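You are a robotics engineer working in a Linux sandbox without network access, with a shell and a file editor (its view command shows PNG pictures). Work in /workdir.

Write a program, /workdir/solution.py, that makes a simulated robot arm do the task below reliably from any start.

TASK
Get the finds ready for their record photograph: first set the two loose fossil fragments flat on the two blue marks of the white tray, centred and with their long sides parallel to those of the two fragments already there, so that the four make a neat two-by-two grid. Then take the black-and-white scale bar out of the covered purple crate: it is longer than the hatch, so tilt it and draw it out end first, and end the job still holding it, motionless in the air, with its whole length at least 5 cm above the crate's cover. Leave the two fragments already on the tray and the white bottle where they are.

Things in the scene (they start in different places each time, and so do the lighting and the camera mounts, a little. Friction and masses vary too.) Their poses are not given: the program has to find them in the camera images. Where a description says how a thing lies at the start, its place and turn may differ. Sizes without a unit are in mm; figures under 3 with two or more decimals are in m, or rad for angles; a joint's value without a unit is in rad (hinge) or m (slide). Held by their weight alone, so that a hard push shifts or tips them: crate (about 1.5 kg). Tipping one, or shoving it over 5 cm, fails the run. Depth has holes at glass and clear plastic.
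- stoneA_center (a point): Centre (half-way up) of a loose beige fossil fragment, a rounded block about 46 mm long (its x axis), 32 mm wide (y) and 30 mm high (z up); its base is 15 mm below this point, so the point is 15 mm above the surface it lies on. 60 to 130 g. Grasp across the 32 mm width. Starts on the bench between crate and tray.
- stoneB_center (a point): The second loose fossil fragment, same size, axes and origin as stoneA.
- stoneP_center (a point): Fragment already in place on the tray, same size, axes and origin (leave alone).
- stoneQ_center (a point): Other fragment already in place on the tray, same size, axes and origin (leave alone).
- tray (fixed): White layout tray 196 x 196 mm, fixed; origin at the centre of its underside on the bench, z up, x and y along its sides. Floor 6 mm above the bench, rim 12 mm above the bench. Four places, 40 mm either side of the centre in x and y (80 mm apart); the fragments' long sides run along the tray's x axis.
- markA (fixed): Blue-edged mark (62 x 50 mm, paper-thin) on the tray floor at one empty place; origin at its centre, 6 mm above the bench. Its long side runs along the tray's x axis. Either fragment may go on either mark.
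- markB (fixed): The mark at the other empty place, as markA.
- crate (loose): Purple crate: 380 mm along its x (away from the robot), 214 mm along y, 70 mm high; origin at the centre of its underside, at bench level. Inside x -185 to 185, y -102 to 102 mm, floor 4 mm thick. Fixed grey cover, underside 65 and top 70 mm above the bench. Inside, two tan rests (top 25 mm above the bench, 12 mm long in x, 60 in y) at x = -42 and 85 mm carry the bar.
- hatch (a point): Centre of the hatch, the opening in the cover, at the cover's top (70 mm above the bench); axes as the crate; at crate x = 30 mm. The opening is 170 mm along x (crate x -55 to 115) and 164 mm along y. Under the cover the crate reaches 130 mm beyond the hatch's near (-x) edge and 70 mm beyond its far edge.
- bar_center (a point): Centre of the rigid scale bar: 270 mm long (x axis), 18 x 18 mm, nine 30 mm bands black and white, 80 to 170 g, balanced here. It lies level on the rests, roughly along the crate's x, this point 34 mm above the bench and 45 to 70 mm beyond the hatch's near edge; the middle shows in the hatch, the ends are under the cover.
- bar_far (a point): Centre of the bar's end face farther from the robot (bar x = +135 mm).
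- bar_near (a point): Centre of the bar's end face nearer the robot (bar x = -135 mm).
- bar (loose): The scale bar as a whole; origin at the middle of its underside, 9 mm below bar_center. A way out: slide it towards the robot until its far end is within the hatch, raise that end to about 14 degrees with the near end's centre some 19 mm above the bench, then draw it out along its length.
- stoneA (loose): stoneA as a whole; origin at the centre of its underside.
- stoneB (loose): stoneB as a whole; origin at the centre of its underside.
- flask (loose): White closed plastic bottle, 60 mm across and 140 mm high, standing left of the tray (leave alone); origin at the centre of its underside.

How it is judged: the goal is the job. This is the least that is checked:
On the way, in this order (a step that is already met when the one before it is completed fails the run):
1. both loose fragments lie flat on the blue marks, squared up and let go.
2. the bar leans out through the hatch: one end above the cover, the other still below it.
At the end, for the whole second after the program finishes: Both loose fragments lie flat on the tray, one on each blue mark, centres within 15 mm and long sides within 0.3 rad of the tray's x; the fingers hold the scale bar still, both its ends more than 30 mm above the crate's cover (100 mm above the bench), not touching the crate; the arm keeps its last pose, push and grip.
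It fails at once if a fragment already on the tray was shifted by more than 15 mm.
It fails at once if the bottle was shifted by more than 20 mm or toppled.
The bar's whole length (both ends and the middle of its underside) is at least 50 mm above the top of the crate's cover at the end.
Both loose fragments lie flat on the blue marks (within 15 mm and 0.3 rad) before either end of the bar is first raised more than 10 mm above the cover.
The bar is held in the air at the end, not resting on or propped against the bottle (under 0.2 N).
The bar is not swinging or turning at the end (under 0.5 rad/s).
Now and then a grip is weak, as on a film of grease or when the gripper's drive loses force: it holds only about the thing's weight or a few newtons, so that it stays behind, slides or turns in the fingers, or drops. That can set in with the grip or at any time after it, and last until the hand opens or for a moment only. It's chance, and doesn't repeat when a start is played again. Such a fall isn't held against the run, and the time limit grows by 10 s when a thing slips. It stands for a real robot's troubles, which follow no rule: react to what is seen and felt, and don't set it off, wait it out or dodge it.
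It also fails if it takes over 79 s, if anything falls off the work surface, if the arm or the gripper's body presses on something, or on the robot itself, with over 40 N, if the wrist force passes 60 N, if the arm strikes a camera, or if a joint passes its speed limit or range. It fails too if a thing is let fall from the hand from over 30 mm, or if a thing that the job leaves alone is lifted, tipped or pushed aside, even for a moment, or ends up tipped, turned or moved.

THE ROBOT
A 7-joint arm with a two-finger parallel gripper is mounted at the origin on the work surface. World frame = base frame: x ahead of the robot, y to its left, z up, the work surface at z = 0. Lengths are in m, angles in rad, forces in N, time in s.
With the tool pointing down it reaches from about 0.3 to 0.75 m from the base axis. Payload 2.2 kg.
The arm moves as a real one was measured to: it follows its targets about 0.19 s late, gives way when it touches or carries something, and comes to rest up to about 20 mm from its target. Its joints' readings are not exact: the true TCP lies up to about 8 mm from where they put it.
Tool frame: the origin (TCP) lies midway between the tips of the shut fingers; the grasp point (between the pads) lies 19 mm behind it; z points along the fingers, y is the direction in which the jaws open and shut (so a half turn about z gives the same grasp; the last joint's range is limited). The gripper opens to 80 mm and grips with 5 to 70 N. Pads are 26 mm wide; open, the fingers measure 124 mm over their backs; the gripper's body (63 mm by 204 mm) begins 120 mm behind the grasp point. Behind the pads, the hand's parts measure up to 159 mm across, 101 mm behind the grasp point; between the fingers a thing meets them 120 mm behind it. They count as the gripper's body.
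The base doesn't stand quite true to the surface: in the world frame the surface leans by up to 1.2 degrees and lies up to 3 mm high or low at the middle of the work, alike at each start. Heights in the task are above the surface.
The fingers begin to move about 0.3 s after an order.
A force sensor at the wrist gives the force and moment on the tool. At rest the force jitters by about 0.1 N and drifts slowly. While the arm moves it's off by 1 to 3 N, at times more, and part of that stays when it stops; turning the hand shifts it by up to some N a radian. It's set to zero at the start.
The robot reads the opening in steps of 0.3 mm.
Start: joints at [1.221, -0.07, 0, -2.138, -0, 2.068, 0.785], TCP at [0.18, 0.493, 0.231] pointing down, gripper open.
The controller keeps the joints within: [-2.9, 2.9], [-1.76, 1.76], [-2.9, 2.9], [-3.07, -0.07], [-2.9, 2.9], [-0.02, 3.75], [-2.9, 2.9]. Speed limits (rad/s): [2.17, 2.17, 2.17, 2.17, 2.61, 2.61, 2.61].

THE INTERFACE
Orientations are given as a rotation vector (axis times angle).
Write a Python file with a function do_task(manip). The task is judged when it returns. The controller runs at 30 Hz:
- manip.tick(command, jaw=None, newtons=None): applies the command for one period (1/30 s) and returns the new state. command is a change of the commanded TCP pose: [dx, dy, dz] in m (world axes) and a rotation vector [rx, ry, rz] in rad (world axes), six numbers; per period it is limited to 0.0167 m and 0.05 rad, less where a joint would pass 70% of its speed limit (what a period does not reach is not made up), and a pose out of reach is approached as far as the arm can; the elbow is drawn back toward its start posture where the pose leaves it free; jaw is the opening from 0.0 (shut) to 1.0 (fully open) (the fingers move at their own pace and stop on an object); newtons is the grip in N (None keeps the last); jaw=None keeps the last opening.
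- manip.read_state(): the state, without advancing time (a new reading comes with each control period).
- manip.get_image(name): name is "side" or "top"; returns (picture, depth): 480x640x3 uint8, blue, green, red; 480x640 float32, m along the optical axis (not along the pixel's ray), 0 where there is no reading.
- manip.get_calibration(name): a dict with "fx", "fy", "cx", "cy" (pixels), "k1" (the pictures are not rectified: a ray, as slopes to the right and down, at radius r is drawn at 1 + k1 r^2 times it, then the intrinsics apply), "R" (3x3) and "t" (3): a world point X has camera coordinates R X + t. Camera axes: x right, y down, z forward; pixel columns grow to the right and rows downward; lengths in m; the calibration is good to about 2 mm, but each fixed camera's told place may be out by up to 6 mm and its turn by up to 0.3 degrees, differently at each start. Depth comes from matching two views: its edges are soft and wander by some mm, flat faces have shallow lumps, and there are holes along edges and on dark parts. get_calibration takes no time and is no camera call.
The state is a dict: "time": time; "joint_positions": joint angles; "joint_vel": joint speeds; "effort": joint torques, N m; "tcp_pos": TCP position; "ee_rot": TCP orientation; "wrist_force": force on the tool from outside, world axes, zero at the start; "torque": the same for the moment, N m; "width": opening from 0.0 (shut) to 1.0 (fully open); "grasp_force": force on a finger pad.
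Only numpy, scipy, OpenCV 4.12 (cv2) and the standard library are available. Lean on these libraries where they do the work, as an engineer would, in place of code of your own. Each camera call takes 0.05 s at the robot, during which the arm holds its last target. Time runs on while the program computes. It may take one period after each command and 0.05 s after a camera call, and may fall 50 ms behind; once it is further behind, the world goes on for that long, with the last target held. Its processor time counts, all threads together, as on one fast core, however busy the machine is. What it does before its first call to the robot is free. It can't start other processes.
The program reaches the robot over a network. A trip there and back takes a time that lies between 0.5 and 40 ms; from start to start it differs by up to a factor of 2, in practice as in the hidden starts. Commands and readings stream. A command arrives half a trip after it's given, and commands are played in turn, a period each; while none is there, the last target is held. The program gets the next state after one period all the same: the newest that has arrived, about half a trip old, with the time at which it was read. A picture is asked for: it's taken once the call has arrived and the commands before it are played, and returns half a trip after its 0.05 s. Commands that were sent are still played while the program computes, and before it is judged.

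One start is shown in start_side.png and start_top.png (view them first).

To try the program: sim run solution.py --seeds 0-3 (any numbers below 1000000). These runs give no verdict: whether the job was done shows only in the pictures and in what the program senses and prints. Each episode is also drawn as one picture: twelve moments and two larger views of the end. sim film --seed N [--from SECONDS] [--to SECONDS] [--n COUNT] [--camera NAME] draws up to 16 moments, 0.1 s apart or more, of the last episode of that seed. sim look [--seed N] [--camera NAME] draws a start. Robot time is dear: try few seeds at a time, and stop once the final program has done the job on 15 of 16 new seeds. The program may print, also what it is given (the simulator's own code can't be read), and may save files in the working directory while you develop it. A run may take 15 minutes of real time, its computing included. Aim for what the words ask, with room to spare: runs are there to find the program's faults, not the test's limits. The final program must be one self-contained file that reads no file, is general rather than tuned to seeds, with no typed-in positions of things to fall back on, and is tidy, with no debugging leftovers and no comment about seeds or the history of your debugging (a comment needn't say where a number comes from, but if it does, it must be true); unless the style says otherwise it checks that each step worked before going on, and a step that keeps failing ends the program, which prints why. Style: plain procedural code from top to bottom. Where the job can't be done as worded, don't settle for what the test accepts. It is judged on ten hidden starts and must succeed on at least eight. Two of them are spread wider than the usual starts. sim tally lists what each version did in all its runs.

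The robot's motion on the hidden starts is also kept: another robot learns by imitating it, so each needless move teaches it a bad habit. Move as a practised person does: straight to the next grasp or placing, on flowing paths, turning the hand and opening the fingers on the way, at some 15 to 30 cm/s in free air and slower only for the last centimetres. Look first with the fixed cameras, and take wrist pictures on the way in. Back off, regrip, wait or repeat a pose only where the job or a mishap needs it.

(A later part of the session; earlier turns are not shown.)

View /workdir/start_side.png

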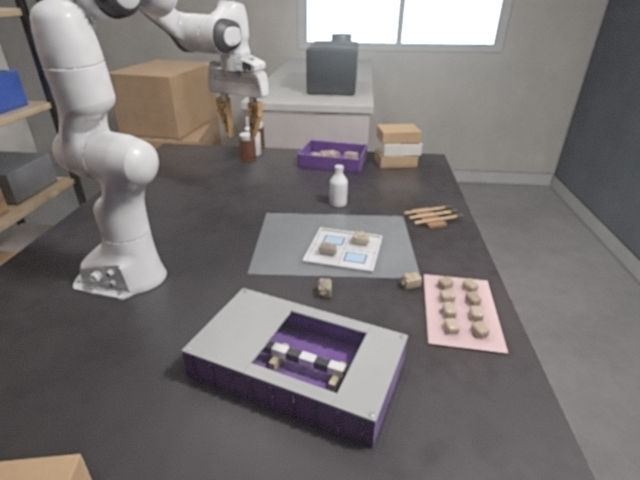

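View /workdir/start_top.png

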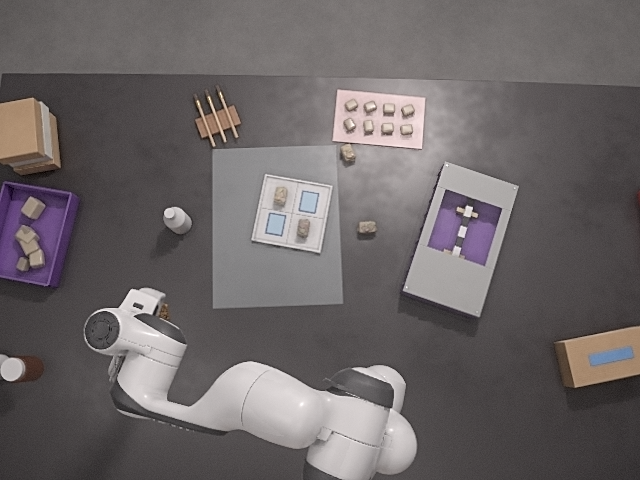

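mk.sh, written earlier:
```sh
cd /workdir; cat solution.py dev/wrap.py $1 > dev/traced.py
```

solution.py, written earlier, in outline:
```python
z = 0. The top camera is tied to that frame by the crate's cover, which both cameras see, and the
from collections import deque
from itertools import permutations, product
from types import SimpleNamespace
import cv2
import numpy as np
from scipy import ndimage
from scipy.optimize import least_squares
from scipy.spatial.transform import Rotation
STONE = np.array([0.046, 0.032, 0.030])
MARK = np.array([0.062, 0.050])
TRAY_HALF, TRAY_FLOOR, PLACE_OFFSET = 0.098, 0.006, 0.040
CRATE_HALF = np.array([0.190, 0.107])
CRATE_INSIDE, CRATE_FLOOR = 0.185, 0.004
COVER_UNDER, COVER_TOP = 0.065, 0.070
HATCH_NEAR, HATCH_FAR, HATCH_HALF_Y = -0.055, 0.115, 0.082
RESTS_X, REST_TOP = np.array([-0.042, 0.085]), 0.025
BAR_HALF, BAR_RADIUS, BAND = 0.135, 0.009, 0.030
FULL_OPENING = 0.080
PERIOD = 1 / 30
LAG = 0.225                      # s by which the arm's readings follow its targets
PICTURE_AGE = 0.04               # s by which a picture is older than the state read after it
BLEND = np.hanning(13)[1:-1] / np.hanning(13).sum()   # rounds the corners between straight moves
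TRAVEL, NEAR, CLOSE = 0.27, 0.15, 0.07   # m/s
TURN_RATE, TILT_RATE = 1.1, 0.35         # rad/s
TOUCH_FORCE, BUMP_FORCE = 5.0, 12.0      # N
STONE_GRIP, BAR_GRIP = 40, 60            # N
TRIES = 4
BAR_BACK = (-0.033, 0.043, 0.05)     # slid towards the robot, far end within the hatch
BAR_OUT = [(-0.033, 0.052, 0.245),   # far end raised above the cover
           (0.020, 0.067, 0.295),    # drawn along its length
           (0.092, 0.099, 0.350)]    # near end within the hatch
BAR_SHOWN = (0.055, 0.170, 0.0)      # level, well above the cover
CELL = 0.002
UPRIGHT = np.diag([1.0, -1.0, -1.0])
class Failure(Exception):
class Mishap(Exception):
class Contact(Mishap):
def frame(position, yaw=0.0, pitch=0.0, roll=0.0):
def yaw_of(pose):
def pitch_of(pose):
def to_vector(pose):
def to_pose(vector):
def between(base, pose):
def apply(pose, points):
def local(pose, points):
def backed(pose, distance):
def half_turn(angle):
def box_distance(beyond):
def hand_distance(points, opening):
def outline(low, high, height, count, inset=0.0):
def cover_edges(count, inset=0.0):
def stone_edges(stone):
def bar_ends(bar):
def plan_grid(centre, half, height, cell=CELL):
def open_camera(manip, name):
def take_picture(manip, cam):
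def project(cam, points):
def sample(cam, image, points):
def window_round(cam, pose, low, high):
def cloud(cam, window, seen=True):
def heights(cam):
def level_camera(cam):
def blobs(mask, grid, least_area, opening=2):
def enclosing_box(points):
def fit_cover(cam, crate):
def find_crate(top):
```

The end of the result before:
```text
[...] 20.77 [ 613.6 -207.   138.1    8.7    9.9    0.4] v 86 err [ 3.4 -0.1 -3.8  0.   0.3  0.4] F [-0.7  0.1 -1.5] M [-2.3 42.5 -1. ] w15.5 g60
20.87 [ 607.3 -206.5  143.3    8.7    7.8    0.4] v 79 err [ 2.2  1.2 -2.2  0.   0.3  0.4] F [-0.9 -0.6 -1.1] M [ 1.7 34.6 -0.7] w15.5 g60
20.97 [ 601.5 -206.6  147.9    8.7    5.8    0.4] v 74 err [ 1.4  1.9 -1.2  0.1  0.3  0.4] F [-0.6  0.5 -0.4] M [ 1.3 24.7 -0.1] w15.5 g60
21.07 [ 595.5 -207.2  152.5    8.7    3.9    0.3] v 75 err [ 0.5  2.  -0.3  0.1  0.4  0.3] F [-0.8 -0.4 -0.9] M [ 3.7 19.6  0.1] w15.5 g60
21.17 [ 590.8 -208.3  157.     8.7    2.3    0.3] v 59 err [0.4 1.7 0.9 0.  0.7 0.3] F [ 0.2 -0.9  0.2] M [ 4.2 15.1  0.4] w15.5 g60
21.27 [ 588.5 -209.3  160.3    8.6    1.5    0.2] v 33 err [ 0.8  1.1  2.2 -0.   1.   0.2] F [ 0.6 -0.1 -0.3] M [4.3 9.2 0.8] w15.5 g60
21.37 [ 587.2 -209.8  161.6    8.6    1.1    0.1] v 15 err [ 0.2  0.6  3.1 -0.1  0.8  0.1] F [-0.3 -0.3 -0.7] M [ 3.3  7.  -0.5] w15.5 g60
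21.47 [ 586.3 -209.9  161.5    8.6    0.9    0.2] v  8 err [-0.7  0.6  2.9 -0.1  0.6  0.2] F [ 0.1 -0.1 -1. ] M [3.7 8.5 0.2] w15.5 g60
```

```bash
cd /workdir/dev; cat > fr.py <<'E'
import sys,pickle,glob;sys.path.insert(0,'/workdir')
from solution import *
np.set_printoptions(precision=2,suppress=True,linewidth=220)
DH=[(0,.333,0),(0,0,-1),(0,.316,1),(.0825,0,1),(-.0825,.384,-1),(0,0,1),(.088,0,1)]
def jac(q,tcp):
    T=np.eye(4);J=[]
    for (a,d,al),th in zip(DH,q):
        T=T@frame([a,0,0],0,0,al*np.pi/2)@frame([0,0,d],th)
        J.append(np.r_[np.cross(T[:3,2],tcp-T[:3,3]),T[:3,2]])
    return np.array(J).T,T
def data(name):
    if name=='probe':
        d=pickle.load(open('../data/probe.pkl','rb'));S=[l[2] for l in d['log']];C=np.array([l[0] for l in d['log']])
    else:
        L=pickle.load(open(name,'rb'));S=[t['st'] for t in L['ticks']];C=S[0]['tcp_pos']+np.cumsum([t['cmd'][:3] for t in L['ticks']],0)
    T=np.array([s['time'] for s in S]);X=np.array([s['tcp_pos'] for s in S]);Q=np.array([s['joint_positions'] for s in S]);V=np.array([s['joint_vel'] for s in S])
    J=np.array([jac(q,x)[0] for q,x in zip(Q,X)]);F=np.array([s['wrist_force'] for s in S])
    return T,X,Q,V,C,J,F
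if __name__=='__main__':
  for name in ['probe']+sorted(glob.glob('../data/run_*.pkl')):
    T,X,Q,V,C,J,F=data(name);print(name,local(jac(Q[50],X[50])[1],X[50]))
    for lag in(.17,.19,.21,.23):
      E=np.c_[tuple(np.interp(T-lag,T,C[:,i]) for i in range(3))]-X
      # hysteresis state per joint
      best=None
      for w in(.0005,.002,.005):
        Z=np.zeros_like(Q)
        for i in range(1,len(Q)): Z[i]=np.clip(Z[i-1]+(Q[i]-Q[i-1])/w,-1,1)
        m=(np.linalg.norm(np.gradient(X,T,axis=0),axis=1)>.02)&(np.linalg.norm(F,axis=1)<4)
        for mode in(0,1):
          if mode==0: G=J[:,:3]
          else:
            K=np.einsum('nij,i,nik->njk',J,np.array([750,750,750,15,15,15.]),J)+np.diag([40,30,50,25,35,25,10.]);G=J[:,:3]@np.linalg.inv(K)
          A=np.concatenate([G*Z[:,None,:],np.tile(np.eye(3),(len(T),1,1))],2)[m].reshape(-1,10);b=E[m].ravel()
          c=np.linalg.solve(A.T@A+1e-6*np.eye(10)*np.mean(A[:,:7]**2)*len(A)*1e3,A.T@b);r=(b-A@c).reshape(-1,3).std(0)*1e3
          if mode==1 and w==.002 or mode==0 and w==.002: print(lag,w,mode,'raw',E[m].std(0)*1e3,'res',r,c[:7]*(1e3 if mode==0 else 1),c[7:]*1e3)
E
python3 fr.py
cat > age.py <<'E'
import sys,pickle,glob;sys.path.insert(0,'/workdir')
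from solution import *
np.set_printoptions(precision=1,suppress=True,linewidth=220)
for f in sys.argv[1:]:
  L=pickle.load(open(f,'rb'));print(f)
  class M:
    def get_calibration(s,n): return L[n+'_cal']
  side=open_camera(M(),'side');side.pose=L['scene']['side'];sc=SimpleNamespace(side=side,crate=L['scene']['crate'])
  for n,(im,dp),st,k in L['pics']:
    if n!='side': continue
    side.picture,side.depth=im,dp;arm=SimpleNamespace(readings=[],forces=[],held=True if st['grasp_force']>5 else None)
    for t in L['ticks'][max(0,k-5):k]: note_state(arm,t['st'])
    note_state(arm,st);out=[]
    for age in(0,.04,.08):
        arm.to_bench=L['ticks'][0]['to_bench'].copy();align_hand(arm,sc,to_pose(recalled(arm.readings,st['time']-age)),1);out.append(arm.to_bench[:3,3]*1e3)
    print('%.3f %.3f'%(st['time'],st['time']-L['ticks'][max(k-1,0)]['st']['time']),st['tcp_pos']*1e3,*out)
E
python3 age.py ../data/run_91346.pkl
```

```text
probe [-0.   -0.    0.31]
0.17 0.002 0 raw [8.6  8.99 8.14] res [6.84 6.14 5.43] [ 9.01 13.16  9.12 16.54 18.38 12.89  0.  ] [ 1.03 -1.8   3.1 ]
0.17 0.002 1 raw [8.6  8.99 8.14] res [4.07 5.09 4.8 ] [5.02 3.01 4.6  3.98 4.67 2.18 1.18] [ 0.57 -0.46  3.58]
0.19 0.002 0 raw [7.54 6.33 6.66] res [6.   4.5  4.56] [ 5.64 11.08  5.2  13.97 14.91 11.75  0.  ] [ 0.66 -1.47  3.03]
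0.19 0.002 1 raw [7.54 6.33 6.66] res [3.31 3.57 3.66] [3.3  2.67 2.49 3.39 4.04 1.88 0.89] [ 0.24 -0.42  3.45]
0.21 0.002 0 raw [6.68 4.18 5.26] res [5.26 3.12 3.85] [ 2.19  8.97  1.27 11.4  11.44 10.66  0.  ] [ 0.29 -1.16  2.95]
0.21 0.002 1 raw [6.68 4.18 5.26] res [2.72 2.34 2.69] [1.55 2.33 0.39 2.81 3.4  1.59 0.61] [-0.09 -0.41  3.32]
0.23 0.002 0 raw [6.09 3.56 4.03] res [4.7  2.44 3.37] [-1.33  6.84 -2.66  8.81  7.96  9.63  0.  ] [-0.08 -0.88  2.88]
0.23 0.002 1 raw [6.09 3.56 4.03] res [2.44 1.95 2.12] [-0.24  1.98 -1.72  2.23  2.75  1.3   0.33] [-0.42 -0.41  3.2 ]
../data/run_91346.pkl [-0.   -0.    0.31]
0.17 0.002 0 raw [9.25 7.11 8.64] res [8.5  4.76 6.29] [ 3.96  7.53  6.11 11.55 17.43 11.66  0.  ] [ 1.2  -1.19  3.92]
0.17 0.002 1 raw [9.25 7.11 8.64] res [5.18 3.78 5.33] [1.23 3.24 3.29 2.99 5.23 1.74 1.17] [ 1.02 -1.28  4.23]
0.19 0.002 0 raw [8.12 5.11 7.23] res [7.39 3.51 5.28] [ 1.92  6.59  3.63 10.   15.53 11.64  0.  ] [ 0.74 -0.68  3.95]
0.19 0.002 1 raw [8.12 5.11 7.23] res [4.3  2.64 4.29] [0.4  2.88 1.7  2.6  4.74 1.47 0.89] [ 0.67 -0.71  4.21]
0.21 0.002 0 raw [7.13 3.78 5.89] res [6.38 2.84 4.38] [-0.16  5.61  1.14  8.44 13.57 11.66  0.  ] [ 0.3  -0.18  3.97]
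0.21 0.002 1 raw [7.13 3.78 5.89] res [3.65 2.25 3.44] [-0.44  2.52  0.1   2.21  4.22  1.2   0.6 ] [ 0.32 -0.16  4.19]
0.23 0.002 0 raw [6.36 3.85 4.7 ] res [5.53 3.12 3.66] [-2.28  4.6  -1.37  6.87 11.6  11.71  0.  ] [-0.15  0.32  4.  ]
0.23 0.002 1 raw [6.36 3.85 4.7 ] res [3.37 2.88 2.9 ] [-1.3   2.14 -1.5   1.81  3.68  0.93  0.3 ] [-0.03  0.38  4.17]
../data/run_91346.pkl
0.150 -0.183 [179.7 492.7 228.8] [-6.1  0.6  4.9] [-6.1  0.6  4.9] [-6.1  0.6  4.9]
2.342 0.075 [398.5 177.   72.8] [-6.1  3.2  9.3] [-3.8  1.5  5.3] [-2.5  0.3 -0.3]
5.792 0.083 [623.3 235.5  55.6] [-6.2  3.6  4.5] [-4.2  3.8  0.6] [-2.3  4.1 -3.5]
8.875 0.083 [575.7 -34.4  81.7] [1.3 6.5 6.2] [-0.4  3.8  1.8] [-1.8  1.3 -2.3]
12.050 0.075 [539.3 150.1  71.2] [ 1.2  1.2 -3. ] [0.1 1.2 0.8] [-1.2  1.8 -0.5]
15.467 0.075 [ 519.4 -210.4  112.1] [0.2 2.4 7. ] [0.  2.7 3.1] [ 0.2  3.1 -1.4]
21.583 0.083 [ 586.5 -210.3  159.3] [1.2 3.  2.5] [1.2 3.2 1.4] [1.3 3.1 1.6]
```

```bash
cd /workdir; cat > dev/touch.py <<'E'
def _do(manip):
    scene=survey(manip);arm=start_arm(manip,scene.tilt);align_hand(arm,scene,to_pose(arm.reading),1.0);halt(arm)
    S=find_stones(scene)
    free=[np.array([x,y,0]) for x in np.arange(.36,.7,.03) for y in np.arange(-.05,.2,.03)]
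    free=[p for p in free if min(np.linalg.norm(p[:2]-s[:2,3]) for s in S)>.09 and abs(local(scene.crate,p)[1])>.19 and abs(local(scene.tray,p)[:2]).max()>.16]
    spots=[frame(free[0],1.2),backed(scene.marks[0],-.015),frame(free[-1],-.8),scene.crate@frame([.15,0,.07])]
    arm.jaw=.55
    for p in spots:
        feel_for(arm,12);move(arm,backed(p,.09),TRAVEL);move(arm,backed(p,.025),NEAR);align_hand(arm,scene,look_from_side(arm,scene),1);a=arm.to_bench[2,3]
        move(arm,backed(p,.02),NEAR);arrive(arm,.002);align_hand(arm,scene,look_from_side(arm,scene),1)
        feel_for(arm,2.5)
        try: move(arm,backed(p,-.012),.02)
        except Contact: print('TOUCH',_v(p),'static',round((hand_pose(arm)-p)[2,3]*1e3,1),'moving',round(((hand_pose(arm)-p)[2,3]+a-arm.to_bench[2,3])*1e3,1))
        feel_for(arm,20);move(arm,backed(p,.09),NEAR)
E
sh dev/mk.sh dev/touch.py; sim run dev/traced.py --seeds 11-13 | grep -v find_
```

```text
seed 11: ran (22.27 s, 0.12 s of it while the program computed)
  peaks (forces smoothed over 0.04 s; joint_speed as a share of its limit): {'wrist_N': 14.84, 'joint_speed': 0.54}
  printed:
    [ 0.00] survey (115ms) (array([ 521.5, -220.4,    0. ,    8.7,    0. ,    0. ]), array([582.7, 199.2,   6. ,   0.6,   0. ,   0. ]))
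    [ 0.00] start_arm (3ms) None
    [ 0.00] align_hand (8ms) (array([-5.9,  0. ,  6.4]), array([-5.9,  0. ,  5.1]))
    [ 2.91] align_hand (6ms) (array([ 3.2,  1.5, -0.3]), array([-2.6,  1.5,  4.9]))
    [ 4.38] align_hand (6ms) (array([-0.3, -0.7, -1.6]), array([-3. ,  0.8,  3.2]))
    TOUCH [360.  -50.    0.   68.8   0.    0. ] static 3.1 moving 4.7
    [ 7.77] align_hand (1ms) (array([ 0.8, -0.9,  2.7]), array([-2.1, -0. ,  5.9]))
    [ 9.48] align_hand (3ms) (array([ 0.6,  1.6, -3.5]), array([-1.6,  1.6,  2.4]))
    TOUCH [543.1 158.8   6.    0.6   0.    0. ] static 3.4 moving 6.9
    [12.62] align_hand (7ms) (array([-2.1,  2.2, -2.2]), array([-3.7,  3.8,  0.2]))
    [14.14] align_hand (4ms) (array([ 1.4, -0.8, -0.9]), array([-2.3,  3. , -0.7]))
    TOUCH [690.   40.    0.  -45.8  -0.    0. ] static 1.5 moving 2.4
    [17.58] align_hand (5ms) (array([4. , 0.3, 3.2]), array([1.8, 3.3, 2.5]))
    [18.83] align_hand (7ms) (array([-0.1,  0.2, -3.7]), array([ 1.6,  3.6, -1.2]))
    TOUCH [ 669.8 -197.8   70.     8.7    0.     0. ] static 1.2 moving 4.8
    log 91346
seed 12: ran (23.36 s, 0.11 s of it while the program computed)
  peaks (forces smoothed over 0.04 s; joint_speed as a share of its limit): {'wrist_N': 13.43, 'joint_speed': 0.46}
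  printed:
    [ 0.00] survey (101ms) (array([ 513.5, -287.3,    0. ,    3.2,    0. ,    0. ]), array([428.5, 418. ,   6. ,   1. ,   0. ,   0. ]))
    [ 0.00] start_arm (4ms) None
    [ 0.00] align_hand (8ms) (array([-15.9,   2.7,   6. ]), array([-15.9,   2.7,   7.1]))
    [ 2.89] align_hand (7ms) (array([ 6.1,  2.5, -2.9]), array([-9.9,  5.2,  4.2]))
    [ 4.28] align_hand (5ms) (array([ 0.3, -1.2, -0.5]), array([-9.6,  4. ,  3.7]))
    TOUCH [360.  -50.    0.   68.8   0.    0. ] static 2.8 moving 3.3
    [ 8.46] align_hand (4ms) (array([-6.8, -0.2, -3.3]), array([-16.4,   3.8,   0.4]))
    [ 8.97] align_hand (4ms) (array([ 2. , -1.1,  1.5]), array([-14.4,   2.7,   1.9]))
    TOUCH [387.8 457.3   6.    1.    0.    0. ] static 1.9 moving 0.4
    [12.89] align_hand (6ms) (array([2.9, 4.9, 2. ]), array([-11.5,   7.6,   4. ]))
    [14.31] align_hand (7ms) (array([-0.2,  0.3, -2.9]), array([-11.8,   7.9,   1.1]))
    TOUCH [690.  190.    0.  -45.8  -0.    0. ] static 1.6 moving 4.5
    [18.56] align_hand (5ms) (array([ 7.1, -0.3,  2.3]), array([-4.6,  7.6,  3.3]))
    [19.91] align_hand (6ms) (array([-0.5,  1. , -6.2]), array([-5.2,  8.5, -2.9]))
    TOUCH [ 663.2 -278.8   70.     3.2    0.     0. ] static -1.5 moving 4.8
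    log 118430
seed 13: ran (23.6 s, 0.11 s of it while the program computed)
  peaks (forces smoothed over 0.04 s; joint_speed as a share of its limit): {'wrist_N': 15.22, 'joint_speed': 0.47}
  printed:
    [ 0.00] survey (110ms) (array([ 453.2, -306.6,    0. ,  -24. ,    0. ,    0. ]), array([543.3, 293.5,   6. ,  10.9,   0. ,   0. ]))
    [ 0.00] start_arm (3ms) None
    [ 0.00] align_hand (8ms) (array([-8.8,  1.3,  2.9]), array([-8.8,  1.3,  3.2]))
    [ 2.91] align_hand (6ms) (array([3.3, 0.4, 2.2]), array([-5.5,  1.7,  5.4]))
    [ 4.37] align_hand (6ms) (array([-0.3, -0.7, -0.8]), array([-5.8,  1. ,  4.6]))
    TOUCH [360.  -50.    0.   68.8   0.    0. ] static 3.8 moving 4.5
    [ 7.89] align_hand (2ms) (array([-0.5, -0.6,  0.4]), array([-6.3,  0.4,  5. ]))
    [ 9.42] align_hand (4ms) (array([-0.8,  0.7, -6.5]), array([-7.1,  1.1, -1.5]))
    TOUCH [511.6 246.7   6.   10.9   0.    0. ] static -1.2 moving 5.3
    [12.92] align_hand (5ms) (array([-0.7,  3. ,  4.8]), array([-7.8,  4.1,  3.3]))
    [14.38] align_hand (6ms) (array([ 0.3, -1.8, -2.5]), array([-7.4,  2.3,  0.8]))
    TOUCH [690.  130.    0.  -45.8  -0.    0. ] static 2.0 moving 4.5
    [18.77] align_hand (7ms) (array([4.9, 0.9, 2.5]), array([-2.5,  3.2,  3.4]))
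    [20.23] align_hand (8ms) (array([-0.6,  1. , -3.4]), array([-3.2,  4.2, -0. ]))
    TOUCH [ 590.2 -367.7   70.   -24.     0.     0. ] static 1.4 moving 4.8
    log 106688
seed 11 drawn, picture: /workdir/pics/film_17_11.png
seed 12 drawn, picture: /workdir/pics/film_17_12.png
seed 13 drawn, picture: /workdir/pics/film_17_13.png
3 run
```

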